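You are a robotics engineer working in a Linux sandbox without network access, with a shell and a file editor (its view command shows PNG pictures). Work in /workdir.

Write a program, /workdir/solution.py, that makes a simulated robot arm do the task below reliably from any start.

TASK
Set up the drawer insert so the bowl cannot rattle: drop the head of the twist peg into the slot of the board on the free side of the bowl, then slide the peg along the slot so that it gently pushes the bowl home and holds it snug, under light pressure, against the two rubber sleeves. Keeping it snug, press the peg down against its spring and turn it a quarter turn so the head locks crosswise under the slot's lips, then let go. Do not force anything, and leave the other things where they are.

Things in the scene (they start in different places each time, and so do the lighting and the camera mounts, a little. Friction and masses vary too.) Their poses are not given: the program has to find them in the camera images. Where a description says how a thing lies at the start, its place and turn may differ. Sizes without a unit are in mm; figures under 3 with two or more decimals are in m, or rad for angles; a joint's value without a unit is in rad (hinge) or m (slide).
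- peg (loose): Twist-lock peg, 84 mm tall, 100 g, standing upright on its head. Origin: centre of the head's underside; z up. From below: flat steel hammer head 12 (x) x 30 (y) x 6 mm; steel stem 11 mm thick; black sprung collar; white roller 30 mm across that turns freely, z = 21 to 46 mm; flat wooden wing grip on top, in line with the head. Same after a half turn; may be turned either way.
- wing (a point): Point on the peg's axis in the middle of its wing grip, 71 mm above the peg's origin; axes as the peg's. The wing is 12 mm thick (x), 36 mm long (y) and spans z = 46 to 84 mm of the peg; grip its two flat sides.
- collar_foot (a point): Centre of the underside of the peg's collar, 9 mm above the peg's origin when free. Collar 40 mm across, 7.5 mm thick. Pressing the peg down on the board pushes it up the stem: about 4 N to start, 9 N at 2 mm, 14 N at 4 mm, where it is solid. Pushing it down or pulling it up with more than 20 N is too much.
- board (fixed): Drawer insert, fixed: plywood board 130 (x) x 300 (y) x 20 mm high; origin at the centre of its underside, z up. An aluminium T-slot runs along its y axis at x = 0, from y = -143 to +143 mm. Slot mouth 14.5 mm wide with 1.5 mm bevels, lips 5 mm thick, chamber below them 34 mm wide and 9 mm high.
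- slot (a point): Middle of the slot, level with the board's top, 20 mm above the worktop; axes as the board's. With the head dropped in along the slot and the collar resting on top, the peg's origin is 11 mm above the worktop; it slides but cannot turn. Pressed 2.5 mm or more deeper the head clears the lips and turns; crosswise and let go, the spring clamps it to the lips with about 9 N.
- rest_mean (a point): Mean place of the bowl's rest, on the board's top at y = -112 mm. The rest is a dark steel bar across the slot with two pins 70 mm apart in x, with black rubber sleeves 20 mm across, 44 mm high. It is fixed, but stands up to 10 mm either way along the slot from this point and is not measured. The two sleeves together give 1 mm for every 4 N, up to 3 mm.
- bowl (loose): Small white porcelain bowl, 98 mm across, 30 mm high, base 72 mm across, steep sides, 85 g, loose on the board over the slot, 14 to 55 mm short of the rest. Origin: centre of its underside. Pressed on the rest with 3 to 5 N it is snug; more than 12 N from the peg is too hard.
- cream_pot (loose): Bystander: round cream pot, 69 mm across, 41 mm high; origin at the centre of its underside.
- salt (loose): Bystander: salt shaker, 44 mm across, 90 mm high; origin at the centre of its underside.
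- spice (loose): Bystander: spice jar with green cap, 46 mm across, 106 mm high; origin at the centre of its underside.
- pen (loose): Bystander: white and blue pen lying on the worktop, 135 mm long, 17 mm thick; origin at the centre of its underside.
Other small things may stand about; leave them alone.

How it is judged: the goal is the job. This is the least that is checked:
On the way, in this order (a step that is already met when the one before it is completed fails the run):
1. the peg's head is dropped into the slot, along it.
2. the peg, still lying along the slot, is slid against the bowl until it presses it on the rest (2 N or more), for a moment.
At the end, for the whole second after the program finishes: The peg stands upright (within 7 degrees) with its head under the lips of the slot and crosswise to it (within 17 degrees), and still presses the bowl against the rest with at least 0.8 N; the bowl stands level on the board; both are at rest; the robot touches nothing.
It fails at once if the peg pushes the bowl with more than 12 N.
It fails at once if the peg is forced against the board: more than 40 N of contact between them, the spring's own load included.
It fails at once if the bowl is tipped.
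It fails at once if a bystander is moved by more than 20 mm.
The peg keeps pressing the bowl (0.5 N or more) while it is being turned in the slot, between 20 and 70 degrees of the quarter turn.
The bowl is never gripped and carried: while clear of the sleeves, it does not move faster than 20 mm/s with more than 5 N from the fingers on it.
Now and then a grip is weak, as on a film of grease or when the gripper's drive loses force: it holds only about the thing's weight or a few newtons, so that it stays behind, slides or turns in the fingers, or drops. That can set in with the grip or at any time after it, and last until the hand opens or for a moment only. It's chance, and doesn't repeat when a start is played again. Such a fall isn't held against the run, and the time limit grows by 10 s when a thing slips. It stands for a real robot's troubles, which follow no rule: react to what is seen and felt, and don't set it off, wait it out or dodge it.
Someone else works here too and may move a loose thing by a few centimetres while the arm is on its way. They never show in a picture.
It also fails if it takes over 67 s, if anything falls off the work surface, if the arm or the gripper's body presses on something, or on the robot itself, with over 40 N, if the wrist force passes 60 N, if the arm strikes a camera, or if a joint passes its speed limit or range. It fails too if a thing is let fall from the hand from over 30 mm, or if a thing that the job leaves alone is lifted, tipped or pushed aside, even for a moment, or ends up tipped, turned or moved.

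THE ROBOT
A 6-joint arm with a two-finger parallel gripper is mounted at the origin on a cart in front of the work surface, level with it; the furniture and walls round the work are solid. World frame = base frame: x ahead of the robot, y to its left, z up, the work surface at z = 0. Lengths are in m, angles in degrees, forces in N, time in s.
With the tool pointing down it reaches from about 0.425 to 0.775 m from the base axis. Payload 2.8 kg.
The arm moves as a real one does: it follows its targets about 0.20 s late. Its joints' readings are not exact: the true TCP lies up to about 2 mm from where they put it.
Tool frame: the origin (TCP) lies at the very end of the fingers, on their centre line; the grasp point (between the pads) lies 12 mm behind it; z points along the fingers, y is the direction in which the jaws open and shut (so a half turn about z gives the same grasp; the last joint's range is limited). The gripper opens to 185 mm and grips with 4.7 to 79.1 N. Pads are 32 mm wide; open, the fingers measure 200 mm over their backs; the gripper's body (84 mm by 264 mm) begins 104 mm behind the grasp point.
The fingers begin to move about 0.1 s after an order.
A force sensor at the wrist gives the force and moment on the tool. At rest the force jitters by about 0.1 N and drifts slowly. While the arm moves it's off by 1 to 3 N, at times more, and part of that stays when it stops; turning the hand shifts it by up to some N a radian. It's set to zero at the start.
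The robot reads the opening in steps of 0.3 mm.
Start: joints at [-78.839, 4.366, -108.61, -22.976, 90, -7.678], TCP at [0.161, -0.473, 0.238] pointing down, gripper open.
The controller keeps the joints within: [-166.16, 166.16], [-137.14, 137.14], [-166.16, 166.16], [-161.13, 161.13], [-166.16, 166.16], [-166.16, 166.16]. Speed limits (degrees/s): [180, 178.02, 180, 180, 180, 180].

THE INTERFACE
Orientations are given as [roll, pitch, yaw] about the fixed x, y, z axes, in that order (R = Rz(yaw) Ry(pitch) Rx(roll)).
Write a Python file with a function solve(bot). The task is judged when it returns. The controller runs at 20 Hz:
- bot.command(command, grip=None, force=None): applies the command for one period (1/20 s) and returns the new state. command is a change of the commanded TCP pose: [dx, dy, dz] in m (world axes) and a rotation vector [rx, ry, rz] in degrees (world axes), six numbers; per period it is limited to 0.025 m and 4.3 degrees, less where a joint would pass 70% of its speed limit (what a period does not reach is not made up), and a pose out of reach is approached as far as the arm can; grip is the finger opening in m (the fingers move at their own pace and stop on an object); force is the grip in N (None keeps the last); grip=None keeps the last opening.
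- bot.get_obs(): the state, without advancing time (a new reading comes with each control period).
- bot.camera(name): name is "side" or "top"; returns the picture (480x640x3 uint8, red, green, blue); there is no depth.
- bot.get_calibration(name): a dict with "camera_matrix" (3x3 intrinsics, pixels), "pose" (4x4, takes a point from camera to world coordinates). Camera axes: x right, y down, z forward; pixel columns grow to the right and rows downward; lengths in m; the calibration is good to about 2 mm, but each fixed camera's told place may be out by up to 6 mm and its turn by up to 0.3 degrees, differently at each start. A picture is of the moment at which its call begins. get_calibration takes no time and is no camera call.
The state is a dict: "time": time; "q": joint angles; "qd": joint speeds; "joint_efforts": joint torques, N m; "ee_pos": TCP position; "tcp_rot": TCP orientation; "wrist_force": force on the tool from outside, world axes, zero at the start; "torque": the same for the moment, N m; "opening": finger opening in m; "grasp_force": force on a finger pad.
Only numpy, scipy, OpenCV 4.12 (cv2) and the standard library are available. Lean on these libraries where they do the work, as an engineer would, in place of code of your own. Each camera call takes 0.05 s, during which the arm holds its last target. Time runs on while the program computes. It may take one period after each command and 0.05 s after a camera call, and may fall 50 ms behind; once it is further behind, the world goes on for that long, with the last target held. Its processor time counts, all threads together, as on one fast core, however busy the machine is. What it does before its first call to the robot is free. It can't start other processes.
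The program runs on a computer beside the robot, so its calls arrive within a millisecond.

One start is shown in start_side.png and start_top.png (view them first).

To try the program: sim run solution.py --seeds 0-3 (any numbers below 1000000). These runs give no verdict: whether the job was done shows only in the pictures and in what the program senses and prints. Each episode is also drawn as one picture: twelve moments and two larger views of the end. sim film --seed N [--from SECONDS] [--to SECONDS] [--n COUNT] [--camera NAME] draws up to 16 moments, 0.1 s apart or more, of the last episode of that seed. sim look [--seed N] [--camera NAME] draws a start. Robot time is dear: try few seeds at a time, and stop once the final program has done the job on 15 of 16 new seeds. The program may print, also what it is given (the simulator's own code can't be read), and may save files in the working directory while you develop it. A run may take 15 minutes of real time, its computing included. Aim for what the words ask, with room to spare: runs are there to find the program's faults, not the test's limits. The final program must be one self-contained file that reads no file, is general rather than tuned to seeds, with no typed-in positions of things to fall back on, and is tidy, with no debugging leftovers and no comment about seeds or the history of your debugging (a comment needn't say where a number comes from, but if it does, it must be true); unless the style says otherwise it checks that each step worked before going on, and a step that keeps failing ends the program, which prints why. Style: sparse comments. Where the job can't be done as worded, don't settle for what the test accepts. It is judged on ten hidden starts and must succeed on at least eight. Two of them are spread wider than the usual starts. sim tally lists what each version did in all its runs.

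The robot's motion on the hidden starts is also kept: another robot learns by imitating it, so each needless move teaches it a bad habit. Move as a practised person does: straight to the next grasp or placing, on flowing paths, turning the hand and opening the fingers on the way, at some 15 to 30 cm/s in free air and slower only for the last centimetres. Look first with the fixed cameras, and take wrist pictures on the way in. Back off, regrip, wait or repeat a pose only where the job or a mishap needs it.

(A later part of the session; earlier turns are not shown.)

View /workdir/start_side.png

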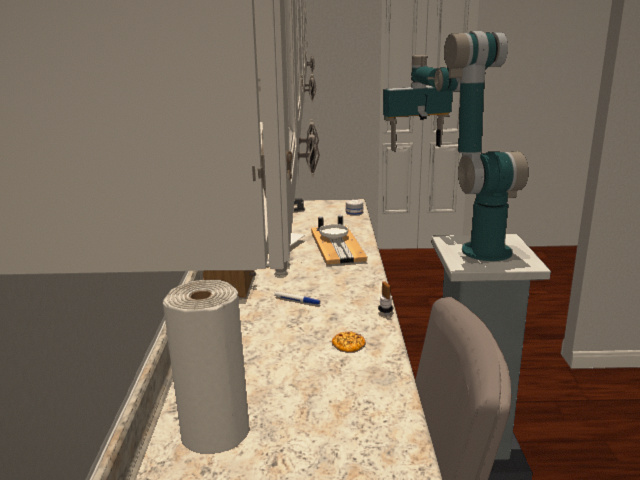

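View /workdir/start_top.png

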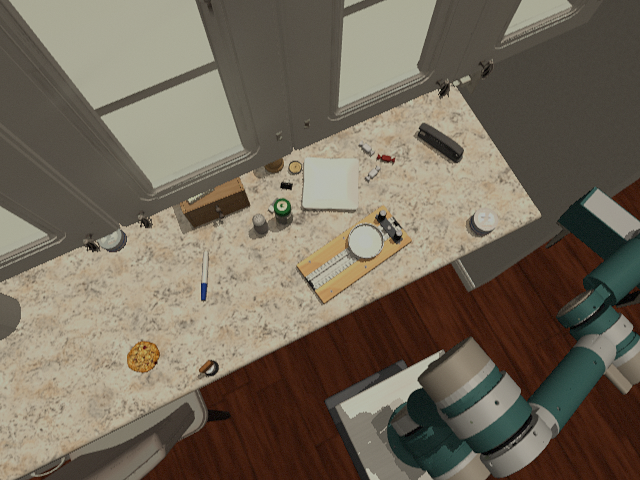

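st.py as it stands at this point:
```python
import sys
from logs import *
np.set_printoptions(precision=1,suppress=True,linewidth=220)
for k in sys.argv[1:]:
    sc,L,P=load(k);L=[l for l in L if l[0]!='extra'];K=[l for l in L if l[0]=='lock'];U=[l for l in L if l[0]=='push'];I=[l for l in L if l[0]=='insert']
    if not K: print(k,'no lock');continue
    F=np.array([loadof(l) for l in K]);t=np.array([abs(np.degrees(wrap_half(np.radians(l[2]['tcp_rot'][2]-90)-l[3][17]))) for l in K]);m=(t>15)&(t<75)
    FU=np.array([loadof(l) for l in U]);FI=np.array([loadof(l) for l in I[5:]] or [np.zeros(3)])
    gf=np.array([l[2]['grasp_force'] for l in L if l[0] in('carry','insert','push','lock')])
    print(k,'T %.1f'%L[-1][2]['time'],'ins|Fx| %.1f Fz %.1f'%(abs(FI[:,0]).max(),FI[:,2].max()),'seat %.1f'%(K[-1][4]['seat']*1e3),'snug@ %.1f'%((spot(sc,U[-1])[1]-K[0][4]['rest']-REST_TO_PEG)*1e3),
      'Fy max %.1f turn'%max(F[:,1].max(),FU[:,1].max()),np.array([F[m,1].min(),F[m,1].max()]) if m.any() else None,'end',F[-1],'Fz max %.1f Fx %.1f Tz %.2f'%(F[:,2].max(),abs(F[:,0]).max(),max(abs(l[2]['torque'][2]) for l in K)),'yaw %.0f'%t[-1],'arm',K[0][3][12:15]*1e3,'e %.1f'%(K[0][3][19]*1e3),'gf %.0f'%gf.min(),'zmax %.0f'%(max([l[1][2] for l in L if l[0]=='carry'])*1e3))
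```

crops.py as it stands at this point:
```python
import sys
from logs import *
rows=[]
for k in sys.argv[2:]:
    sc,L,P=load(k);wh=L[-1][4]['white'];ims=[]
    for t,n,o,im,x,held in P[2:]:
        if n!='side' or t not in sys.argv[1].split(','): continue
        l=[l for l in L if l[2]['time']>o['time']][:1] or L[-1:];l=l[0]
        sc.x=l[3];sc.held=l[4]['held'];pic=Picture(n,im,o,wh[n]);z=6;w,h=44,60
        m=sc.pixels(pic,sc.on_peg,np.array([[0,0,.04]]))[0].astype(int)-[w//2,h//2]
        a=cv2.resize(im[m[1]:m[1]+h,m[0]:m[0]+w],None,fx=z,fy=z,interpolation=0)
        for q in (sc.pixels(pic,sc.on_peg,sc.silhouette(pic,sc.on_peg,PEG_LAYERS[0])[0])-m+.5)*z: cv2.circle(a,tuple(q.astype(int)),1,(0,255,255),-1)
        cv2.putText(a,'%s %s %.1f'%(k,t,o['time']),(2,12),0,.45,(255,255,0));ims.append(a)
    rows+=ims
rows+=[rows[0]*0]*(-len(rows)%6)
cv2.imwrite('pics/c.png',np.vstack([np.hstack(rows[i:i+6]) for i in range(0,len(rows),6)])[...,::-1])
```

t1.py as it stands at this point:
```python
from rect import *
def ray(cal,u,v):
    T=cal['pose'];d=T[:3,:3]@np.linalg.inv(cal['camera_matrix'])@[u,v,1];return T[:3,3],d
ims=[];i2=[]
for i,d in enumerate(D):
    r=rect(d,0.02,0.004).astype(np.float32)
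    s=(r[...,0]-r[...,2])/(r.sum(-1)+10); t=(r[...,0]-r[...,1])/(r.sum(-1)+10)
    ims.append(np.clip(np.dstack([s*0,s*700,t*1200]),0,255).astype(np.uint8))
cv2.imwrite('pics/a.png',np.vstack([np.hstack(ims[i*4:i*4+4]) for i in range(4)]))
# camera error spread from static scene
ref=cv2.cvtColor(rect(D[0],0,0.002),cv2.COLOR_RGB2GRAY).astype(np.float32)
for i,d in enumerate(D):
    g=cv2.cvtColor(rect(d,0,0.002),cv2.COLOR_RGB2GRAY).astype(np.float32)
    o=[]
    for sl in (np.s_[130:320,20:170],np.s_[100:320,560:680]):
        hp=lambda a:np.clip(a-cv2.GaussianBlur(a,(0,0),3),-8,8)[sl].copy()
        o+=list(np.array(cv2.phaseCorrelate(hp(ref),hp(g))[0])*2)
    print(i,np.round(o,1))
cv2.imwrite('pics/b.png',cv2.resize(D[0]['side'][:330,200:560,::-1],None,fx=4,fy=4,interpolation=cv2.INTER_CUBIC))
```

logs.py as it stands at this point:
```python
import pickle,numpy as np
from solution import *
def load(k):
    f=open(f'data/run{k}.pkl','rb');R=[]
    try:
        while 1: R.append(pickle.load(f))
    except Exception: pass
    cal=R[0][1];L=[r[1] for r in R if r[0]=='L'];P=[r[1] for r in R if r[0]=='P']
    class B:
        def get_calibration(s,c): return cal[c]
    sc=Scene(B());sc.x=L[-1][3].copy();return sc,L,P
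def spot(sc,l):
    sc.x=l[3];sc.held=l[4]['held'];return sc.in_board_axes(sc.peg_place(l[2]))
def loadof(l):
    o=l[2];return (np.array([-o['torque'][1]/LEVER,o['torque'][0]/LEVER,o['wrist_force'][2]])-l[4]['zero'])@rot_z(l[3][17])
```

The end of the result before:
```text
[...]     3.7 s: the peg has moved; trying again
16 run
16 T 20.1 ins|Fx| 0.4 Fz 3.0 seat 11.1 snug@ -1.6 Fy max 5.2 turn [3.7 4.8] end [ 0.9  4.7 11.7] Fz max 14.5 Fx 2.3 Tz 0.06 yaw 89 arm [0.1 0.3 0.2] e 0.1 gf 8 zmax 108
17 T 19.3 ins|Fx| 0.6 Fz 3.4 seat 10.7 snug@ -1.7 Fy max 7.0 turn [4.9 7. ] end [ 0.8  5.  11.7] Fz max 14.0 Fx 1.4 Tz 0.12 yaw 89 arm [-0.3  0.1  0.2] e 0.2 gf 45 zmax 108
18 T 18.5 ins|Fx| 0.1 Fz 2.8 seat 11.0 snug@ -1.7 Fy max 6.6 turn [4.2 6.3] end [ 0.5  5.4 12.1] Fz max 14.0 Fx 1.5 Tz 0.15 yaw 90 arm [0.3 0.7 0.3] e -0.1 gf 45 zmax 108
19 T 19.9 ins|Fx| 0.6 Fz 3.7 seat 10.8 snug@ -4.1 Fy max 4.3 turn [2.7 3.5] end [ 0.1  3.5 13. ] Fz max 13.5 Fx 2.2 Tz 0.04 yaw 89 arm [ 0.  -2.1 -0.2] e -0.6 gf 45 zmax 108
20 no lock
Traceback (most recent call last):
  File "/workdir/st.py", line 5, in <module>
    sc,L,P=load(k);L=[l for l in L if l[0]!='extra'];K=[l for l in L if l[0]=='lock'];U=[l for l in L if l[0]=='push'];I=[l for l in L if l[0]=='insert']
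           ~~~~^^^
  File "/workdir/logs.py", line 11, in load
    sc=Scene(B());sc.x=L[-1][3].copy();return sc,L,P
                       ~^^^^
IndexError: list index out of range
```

```bash
cd /workdir; sed -i 's/sc.x=L\[-1\]\[3\].copy();/sc.x=L[-1][3].copy() if L else sc.x;/' logs.py; python3 st.py $(seq 22 31); python3 crops.py reach,carry,insert 20 16; python3 - <<'E'
from logs import *
np.set_printoptions(precision=1,suppress=True,linewidth=200)
I=[]
for k in (20,21):
    sc,L,P=load(k);I.append(np.hstack([cv2.resize(P[0][3][150:420,100:460],None,fx=2.5,fy=2.5,interpolation=2),cv2.resize(P[1][3][190:360,260:420],(636,675),interpolation=2)]))
cv2.imwrite('pics/b.png',np.vstack(I)[...,::-1])
sc,L,P=load(20)
for l in L[::3]:
    o=l[2]
    if 3<o['time']<11.5: print(l[0],'%.2f'%o['time'],spot(sc,l)*1e3,loadof(l),l[3][12:15]*1e3,l[3][15:17]*1e3,'%.1f'%np.degrees(l[3][17]),l[3][18:21]*1e3,'%.1f %.0f'%(o['opening']*1e3,o['grasp_force']))
E
```

View /workdir/pics/c.png

View /workdir/pics/b.png

```text
22 T 17.7 ins|Fx| 0.4 Fz 3.3 seat 10.8 snug@ 0.9 Fy max 5.6 turn [2.9 4.7] end [-0.4  3.8 11.6] Fz max 13.9 Fx 8.3 Tz 0.10 yaw 89 arm [-0.4 -0.3 -0. ] e 0.1 gf 45 zmax 109
23 T 19.5 ins|Fx| 0.6 Fz 2.6 seat 10.9 snug@ -3.8 Fy max 5.4 turn [3.9 5.1] end [-0.1  5.4 11.1] Fz max 13.9 Fx 1.8 Tz 0.11 yaw 89 arm [ 0.3 -0.2 -0.4] e -0.8 gf 45 zmax 108
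24 T 19.3 ins|Fx| 0.7 Fz 3.2 seat 11.3 snug@ -3.3 Fy max 6.8 turn [4.7 6.8] end [-0.7  5.6 13.6] Fz max 13.8 Fx 2.6 Tz 0.05 yaw 89 arm [-0.3 -0.   0.8] e -1.0 gf 45 zmax 108
25 T 20.5 ins|Fx| 0.8 Fz 3.4 seat 10.9 snug@ -2.6 Fy max 6.6 turn [5.  6.5] end [-0.2  4.6 13.3] Fz max 13.8 Fx 4.2 Tz 0.05 yaw 89 arm [-0.4  0.2  0.6] e -0.4 gf 45 zmax 180
26 T 25.0 ins|Fx| 0.5 Fz 3.4 seat 11.0 snug@ 1.4 Fy max 5.6 turn [4.2 5. ] end [ 0.8  3.9 11.6] Fz max 12.6 Fx 8.1 Tz 0.04 yaw 89 arm [-0.1  0.6  0.2] e -2.6 gf 38 zmax 108
27 T 19.1 ins|Fx| 0.4 Fz 5.1 seat 13.5 snug@ -1.8 Fy max 6.5 turn [3.5 6.2] end [-1.   5.6 11.3] Fz max 13.6 Fx 3.7 Tz 0.05 yaw 89 arm [0.1 0.1 1.3] e -0.5 gf 9 zmax 107
28 T 19.9 ins|Fx| 0.2 Fz 2.4 seat 10.8 snug@ -2.0 Fy max 6.5 turn [4.2 5.9] end [ 2.4  5.4 12.3] Fz max 12.9 Fx 2.4 Tz 0.04 yaw 90 arm [0.3 0.4 1.1] e -0.4 gf 20 zmax 108
29 T 22.8 ins|Fx| 0.4 Fz 3.0 seat 11.0 snug@ -1.2 Fy max 5.1 turn [3.9 5.1] end [ 1.   4.8 11.5] Fz max 14.2 Fx 1.6 Tz 0.04 yaw 89 arm [-0.2  0.3 -0.3] e 0.5 gf 13 zmax 108
30 T 18.7 ins|Fx| 0.7 Fz 3.7 seat 11.1 snug@ -2.6 Fy max 5.8 turn [4.5 5.6] end [ 0.5  4.2 10.9] Fz max 13.6 Fx 1.7 Tz 0.05 yaw 89 arm [-0.1 -0.2  0.4] e -1.1 gf 45 zmax 180
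31 T 19.6 ins|Fx| 0.5 Fz 3.2 seat 10.9 snug@ 0.2 Fy max 5.2 turn [3.7 4.6] end [-0.9  3.7 12. ] Fz max 13.2 Fx 3.0 Tz 0.05 yaw 89 arm [-0.  -0.1  0.3] e -0.6 gf 45 zmax 108
reach 3.09 [ -50.2 -469.4    0. ] [ 0.   0.1 -0.1] [ 0.1 -0.4 -0.3] [ 427.9 -165.4] 180.9 [471.1 304.7   0. ] 45.9 0
reach 3.24 [ -50.2 -469.4    0. ] [0.  0.1 0.7] [ 0.1 -0.4 -0.3] [ 427.9 -165.4] 180.9 [471.1 304.7   0. ] 45.9 0
reach 3.39 [ -50.2 -469.4    0. ] [0.1 0.1 0.3] [ 0.1 -0.4 -0.3] [ 427.9 -165.4] 180.9 [471.1 304.7   0. ] 45.9 0
reach 3.64 [ -29.  -485.4    0. ] [ 0.1 -0.4 -0.4] [ 0.1 -0.4 -0.3] [ 428.5 -165.6] 180.8 [450.5 320.2   0. ] 45.9 0
reach 3.84 [ -29.  -485.4    0. ] [-0.1  0.   1.8] [ 0.2 -0.5 -0.3] [ 428.8 -165.5] 180.9 [450.6 320.3   0. ] 45.9 0
reach 3.99 [ -29.  -485.4    0. ] [ 0.1 -0.3  0.4] [ 0.2 -0.5 -0.3] [ 428.8 -165.5] 180.9 [450.6 320.3   0. ] 45.9 0
reach 4.19 [ -29.1 -485.4    0. ] [ 0.2 -0.1  0.2] [ 0.3 -0.5 -0.4] [ 428.9 -165.5] 180.9 [450.6 320.3   0. ] 45.9 0
reach 4.39 [ -29.  -484.6    0. ] [0.2 0.1 0.2] [ 0.2 -0.2  0.2] [ 428.8 -167. ] 180.8 [450.7 317.9   0. ] 45.9 0
reach 4.54 [ -29.  -484.6    0. ] [0.1 0.1 0.3] [ 0.2 -0.2  0.2] [ 428.8 -167. ] 180.8 [450.7 317.9   0. ] 45.9 0
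reach 4.74 [ -29.  -484.6    0. ] [ 0.   0.1 -0.4] [ 0.2 -0.2  0.3] [ 428.9 -167. ] 180.8 [450.8 317.9   0. ] 45.9 0
reach 4.89 [ -29.  -484.6    0. ] [ 0.1  0.1 -0.1] [ 0.2 -0.2  0.3] [ 428.9 -167. ] 180.8 [450.8 317.9   0. ] 45.9 0
close 5.04 [ -29.  -484.6    0. ] [-0.  -0.   1.4] [ 0.2 -0.2  0.3] [ 428.9 -167. ] 180.8 [450.8 317.9   0. ] 41.8 0
close 5.19 [ -29.  -484.6    0. ] [0.  0.  1.5] [ 0.2 -0.2  0.3] [ 428.9 -167. ] 180.8 [450.8 317.9   0. ] 16.5 0
carry 5.34 [ -29.1 -484.2    0. ] [ 0.5 -0.3  2.9] [ 0.2 -0.2  0.3] [ 428.9 -167. ] 180.8 [  0.   -0.1 -60. ] 11.9 45
carry 5.49 [ -29.1 -484.2    0. ] [-0.2 -0.5  2.1] [ 0.2 -0.2  0.3] [ 428.9 -167. ] 180.8 [  0.   -0.1 -60. ] 11.9 45
carry 5.64 [ -25.2 -482.     2.6] [ 0.1  0.1 -0.5] [ 0.2 -0.2  0.3] [ 428.9 -167. ] 180.8 [  0.   -0.1 -60. ] 11.9 45
carry 5.79 [ -26.8 -482.8   18. ] [-0.1 -0.1  0.6] [ 0.2 -0.2  0.3] [ 428.9 -167. ] 180.8 [  0.   -0.1 -60. ] 11.9 45
carry 5.94 [ -27.  -483.    37.2] [-0.  -0.  -0.3] [ 0.2 -0.2  0.3] [ 428.9 -167. ] 180.8 [  0.   -0.1 -60. ] 11.9 45
carry 6.09 [ -27.1 -482.9   63.7] [ 0.  -0.2 -0.2] [ 0.2 -0.2  0.3] [ 428.9 -167. ] 180.8 [  0.   -0.1 -60. ] 11.9 45
carry 6.24 [ -29.2 -477.4   94.6] [-0.  -0.4  1.9] [ 0.2 -0.2  0.3] [ 428.9 -167. ] 180.8 [  0.   -0.1 -60. ] 11.9 45
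carry 6.39 [ -33.9 -456.2  115.7] [-0.2 -0.5  2.4] [ 0.2 -0.2  0.3] [ 428.9 -167. ] 180.8 [  0.   -0.1 -60. ] 11.9 45
carry 6.54 [ -35.9 -419.3  121.3] [-0.  -0.1 -0.6] [ 0.2 -0.2  0.3] [ 428.9 -167. ] 180.8 [  0.   -0.1 -60. ] 11.9 45
carry 6.69 [ -34.1 -377.2  120.5] [0.1 0.1 0.5] [ 0.2 -0.2  0.3] [ 428.9 -167. ] 180.8 [  0.   -0.1 -60. ] 11.9 45
carry 6.84 [ -33.7 -335.3  120.8] [-0.1  0.   0.7] [ 0.2 -0.2  0.3] [ 428.9 -167. ] 180.8 [  0.   -0.1 -60. ] 11.9 45
carry 6.99 [ -32.3 -293.4  120.9] [-0.   0.   1.2] [ 0.2 -0.2  0.3] [ 428.9 -167. ] 180.8 [  0.   -0.1 -60. ] 11.9 45
carry 7.14 [ -30.1 -251.4  120.9] [-0.   0.1  0.2] [ 0.2 -0.2  0.3] [ 428.9 -167. ] 180.8 [  0.   -0.1 -60. ] 11.9 45
carry 7.29 [ -27.6 -209.6  121. ] [-0.   0.1 -0.2] [ 0.2 -0.2  0.3] [ 428.9 -167. ] 180.8 [  0.   -0.1 -60. ] 11.9 45
carry 7.44 [ -24.9 -167.7  121. ] [-0.   0.1 -0.2] [ 0.2 -0.2  0.3] [ 428.9 -167. ] 180.8 [  0.   -0.1 -60. ] 11.9 45
carry 7.59 [ -21.9 -126.   121.1] [-0.2  0.1  0.1] [ 0.2 -0.2  0.3] [ 428.9 -167. ] 180.8 [  0.   -0.1 -60. ] 11.9 45
carry 7.74 [-17.1 -85.  120.6] [ 0.   0.1 -0.3] [ 0.2 -0.2  0.3] [ 428.9 -167. ] 180.8 [  0.   -0.1 -60. ] 11.9 45
carry 7.89 [-15.2 -43.  121.3] [-0.1  0.1  0.5] [ 0.2 -0.2  0.3] [ 428.9 -167. ] 180.8 [  0.   -0.1 -60. ] 11.9 45
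carry 8.04 [-13.1  -0.8 122.1] [-0.1  0.1  0.8] [ 0.2 -0.2  0.3] [ 428.9 -167. ] 180.8 [  0.   -0.1 -60. ] 11.9 45
carry 8.24 [ -8.4  51.8 122.1] [-0.1 -0.2  0.8] [0.5 0.  0.2] [ 428.9 -166.8] 180.8 [  0.   -0.1 -60. ] 11.9 45
carry 8.39 [ -3.4  86.3 116.2] [-0.   0.6  1.4] [0.5 0.  0.2] [ 428.9 -166.8] 180.8 [  0.   -0.1 -60. ] 11.9 45
carry 8.54 [ -3.7 108.2 100. ] [-0.2  0.7  1.4] [0.5 0.  0.2] [ 428.9 -166.8] 180.8 [  0.   -0.1 -60. ] 11.9 45
carry 8.74 [ -1.1 112.7  64.6] [-0.   0.1 -1.1] [ 0.5 -0.1 -0.6] [ 428.9 -166.8] 180.8 [  0.   -0.2 -59.6] 11.9 45
carry 8.89 [ -1.2 113.5  49.8] [-0.1  0.1  0.5] [ 0.5 -0.1 -0.6] [ 428.9 -166.8] 180.8 [  0.   -0.2 -59.6] 11.9 45
carry 9.09 [ -1.4 113.8  36.8] [-0.1  0.1  0.3] [ 0.6 -0.1 -1.3] [ 428.8 -166.7] 180.8 [  0.1  -0.4 -59.2] 11.9 45
insert 9.29 [ -0.2 113.2  27.9] [-0.1  0.1 -0. ] [ 0.6 -0.2 -2. ] [ 428.7 -166.5] 180.8 [  0.1  -0.6 -58.7] 11.9 45
insert 9.44 [ -0.1 113.1  26.5] [-0.1  0.1  0.4] [ 0.6 -0.2 -2. ] [ 428.7 -166.5] 180.8 [  0.1  -0.6 -58.7] 11.9 45
insert 9.59 [ -0.2 113.1  26.1] [-0.  -0.   0.6] [ 0.6 -0.2 -2. ] [ 428.7 -166.5] 180.8 [  0.1  -0.6 -58.7] 11.9 45
insert 9.74 [  0.1 112.9  24.2] [ 0.  -0.   0.4] [ 0.6 -0.2 -2. ] [ 428.7 -166.5] 180.8 [  0.1  -0.6 -58.7] 11.9 45
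insert 9.94 [ -1.2 114.2  27.9] [ 1.8 -1.5 12.9] [ 0.6 -0.2 -2.5] [ 428.7 -166.4] 180.8 [  0.1  -0.7 -54.4] 11.9 45
insert 10.09 [ -0.1 113.3  27.9] [-0.5  0.6  3.3] [ 0.6 -0.2 -2.5] [ 428.7 -166.4] 180.8 [  0.1  -0.7 -54.4] 11.9 45
insert 10.24 [  1.6 111.8  28.1] [ 0.  -0.   0.1] [ 0.6 -0.2 -2.5] [ 428.7 -166.4] 180.8 [  0.1  -0.7 -54.4] 11.9 45
insert 10.39 [  1.  112.3  30.4] [-0.  -0.   0.6] [ 0.6 -0.2 -2.5] [ 428.7 -166.4] 180.8 [  0.1  -0.7 -54.4] 11.9 45
insert 10.54 [  1.4 112.   31.2] [-0.  -0.  -0.1] [ 0.6 -0.2 -2.5] [ 428.7 -166.4] 180.8 [  0.1  -0.7 -54.4] 11.9 45
insert 10.69 [  1.9 111.5  31. ] [ 0.  -0.   0.1] [ 0.6 -0.2 -2.5] [ 428.7 -166.4] 180.8 [  0.1  -0.7 -54.4] 11.9 45
insert 10.84 [  2.7 110.8  30.3] [0.  0.  0.2] [ 0.6 -0.2 -2.5] [ 428.7 -166.4] 180.8 [  0.1  -0.7 -54.4] 11.9 45
insert 10.99 [  2.1 111.4  29.9] [0.  0.  0.2] [ 0.6 -0.2 -2.5] [ 428.7 -166.4] 180.8 [  0.1  -0.7 -54.4] 11.9 45
insert 11.14 [  1.5 112.2  27.9] [ 1.1 -1.2 10.3] [ 0.6 -0.2 -2.5] [ 428.7 -166.4] 180.8 [  0.1  -0.7 -54.4] 11.9 45
insert 11.34 [  0.6 113.5  28. ] [ 0.9 -2.4 14.1] [ 0.7 -0.2 -2.9] [ 428.7 -166.3] 180.8 [  0.2  -0.9 -53.7] 11.9 45
insert 11.49 [  2.4 112.1  28.1] [-0.6  0.7  3.9] [ 0.7 -0.2 -2.9] [ 428.7 -166.3] 180.8 [  0.2  -0.9 -53.7] 11.9 45
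```

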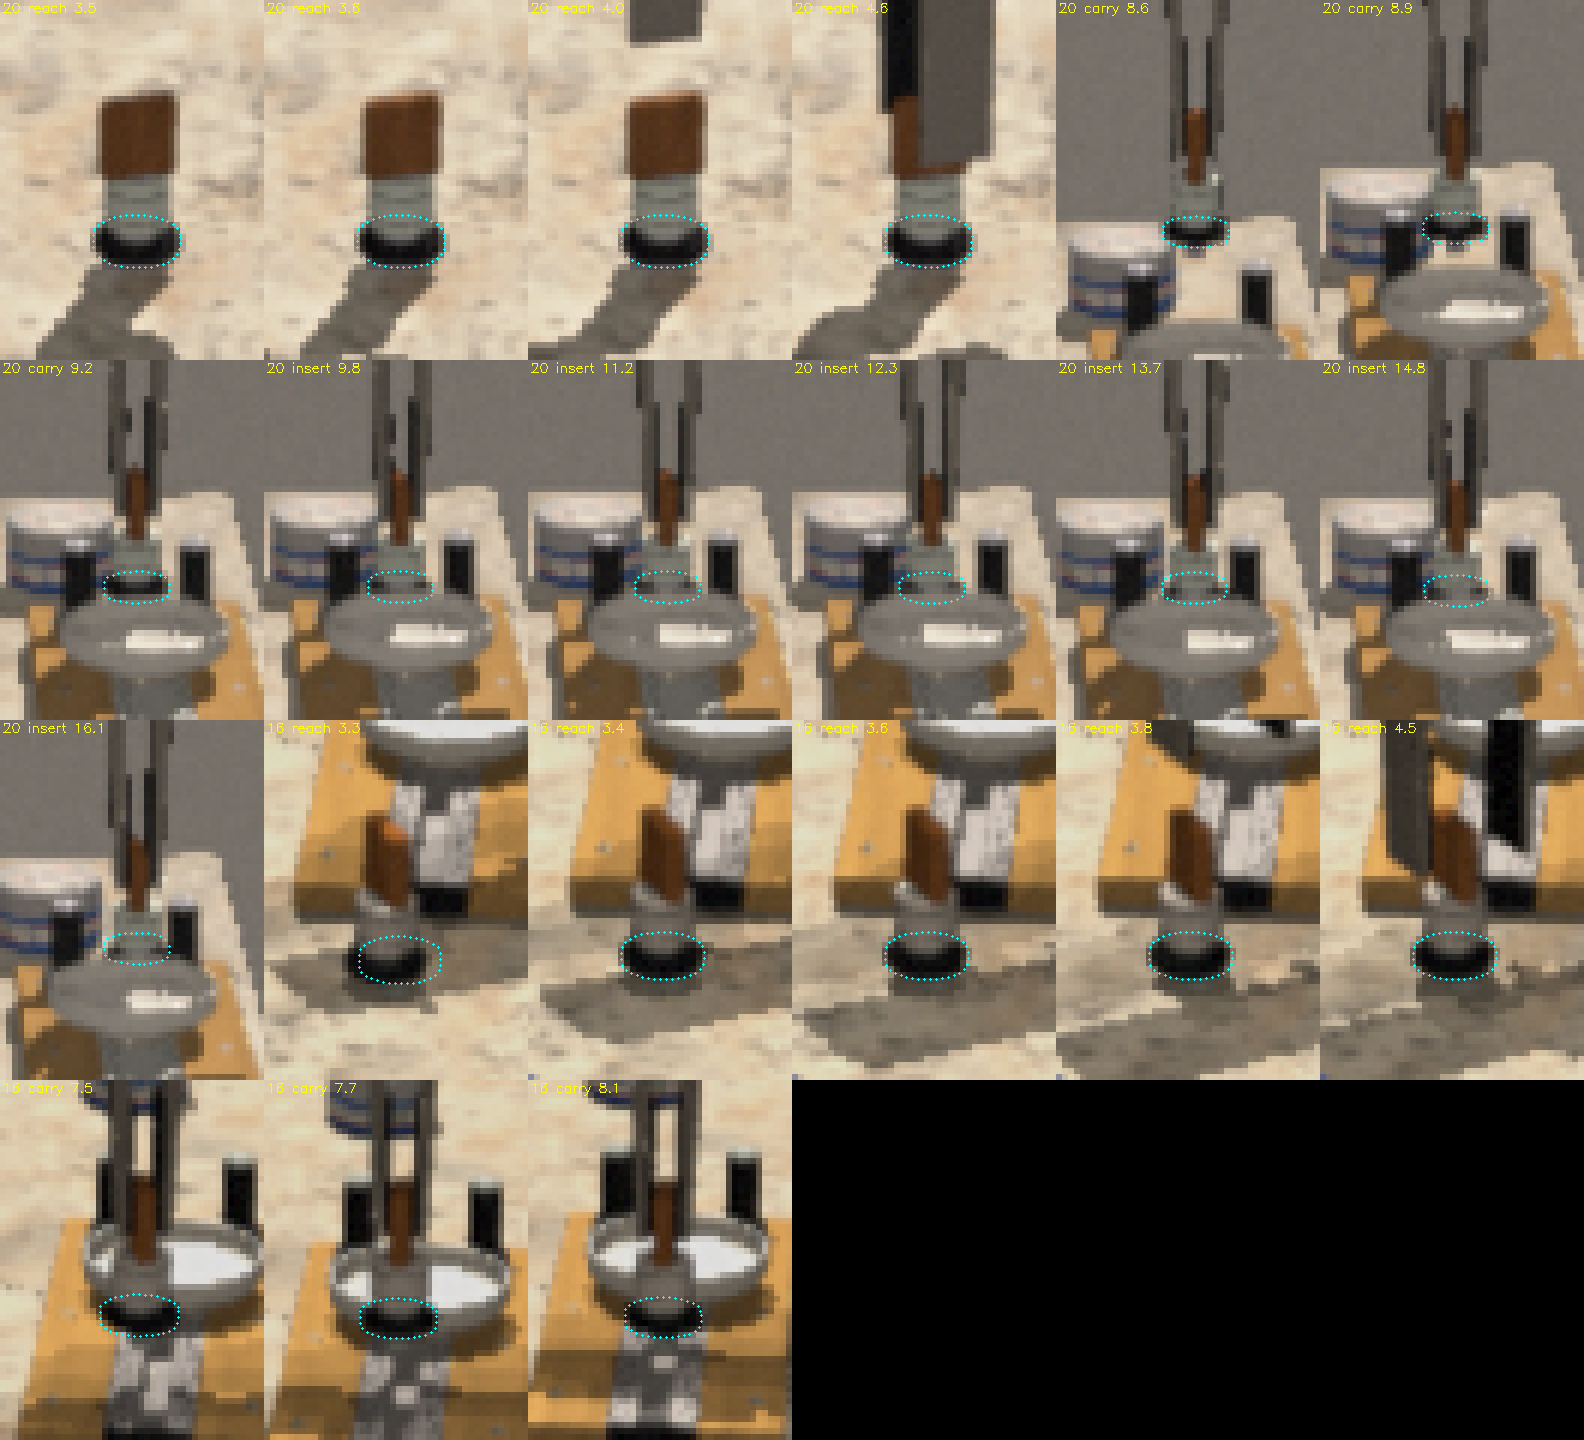

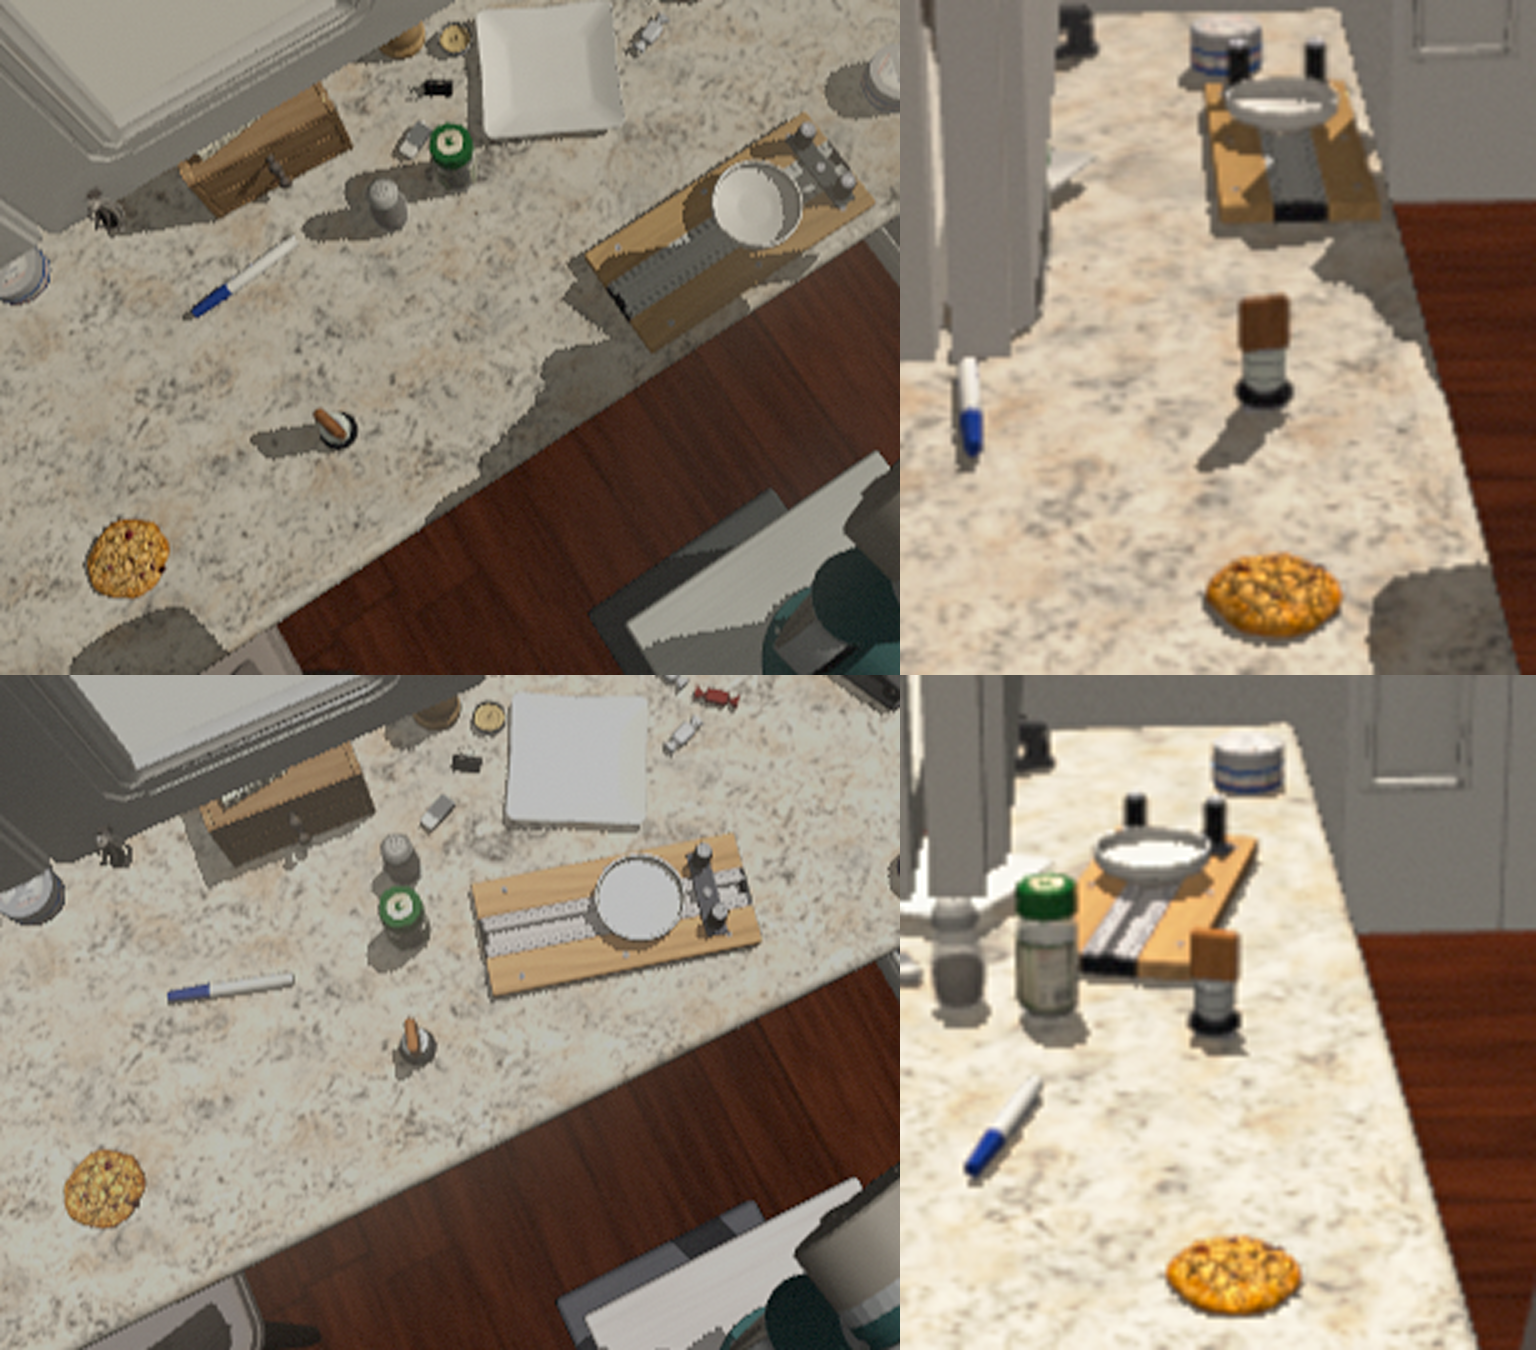

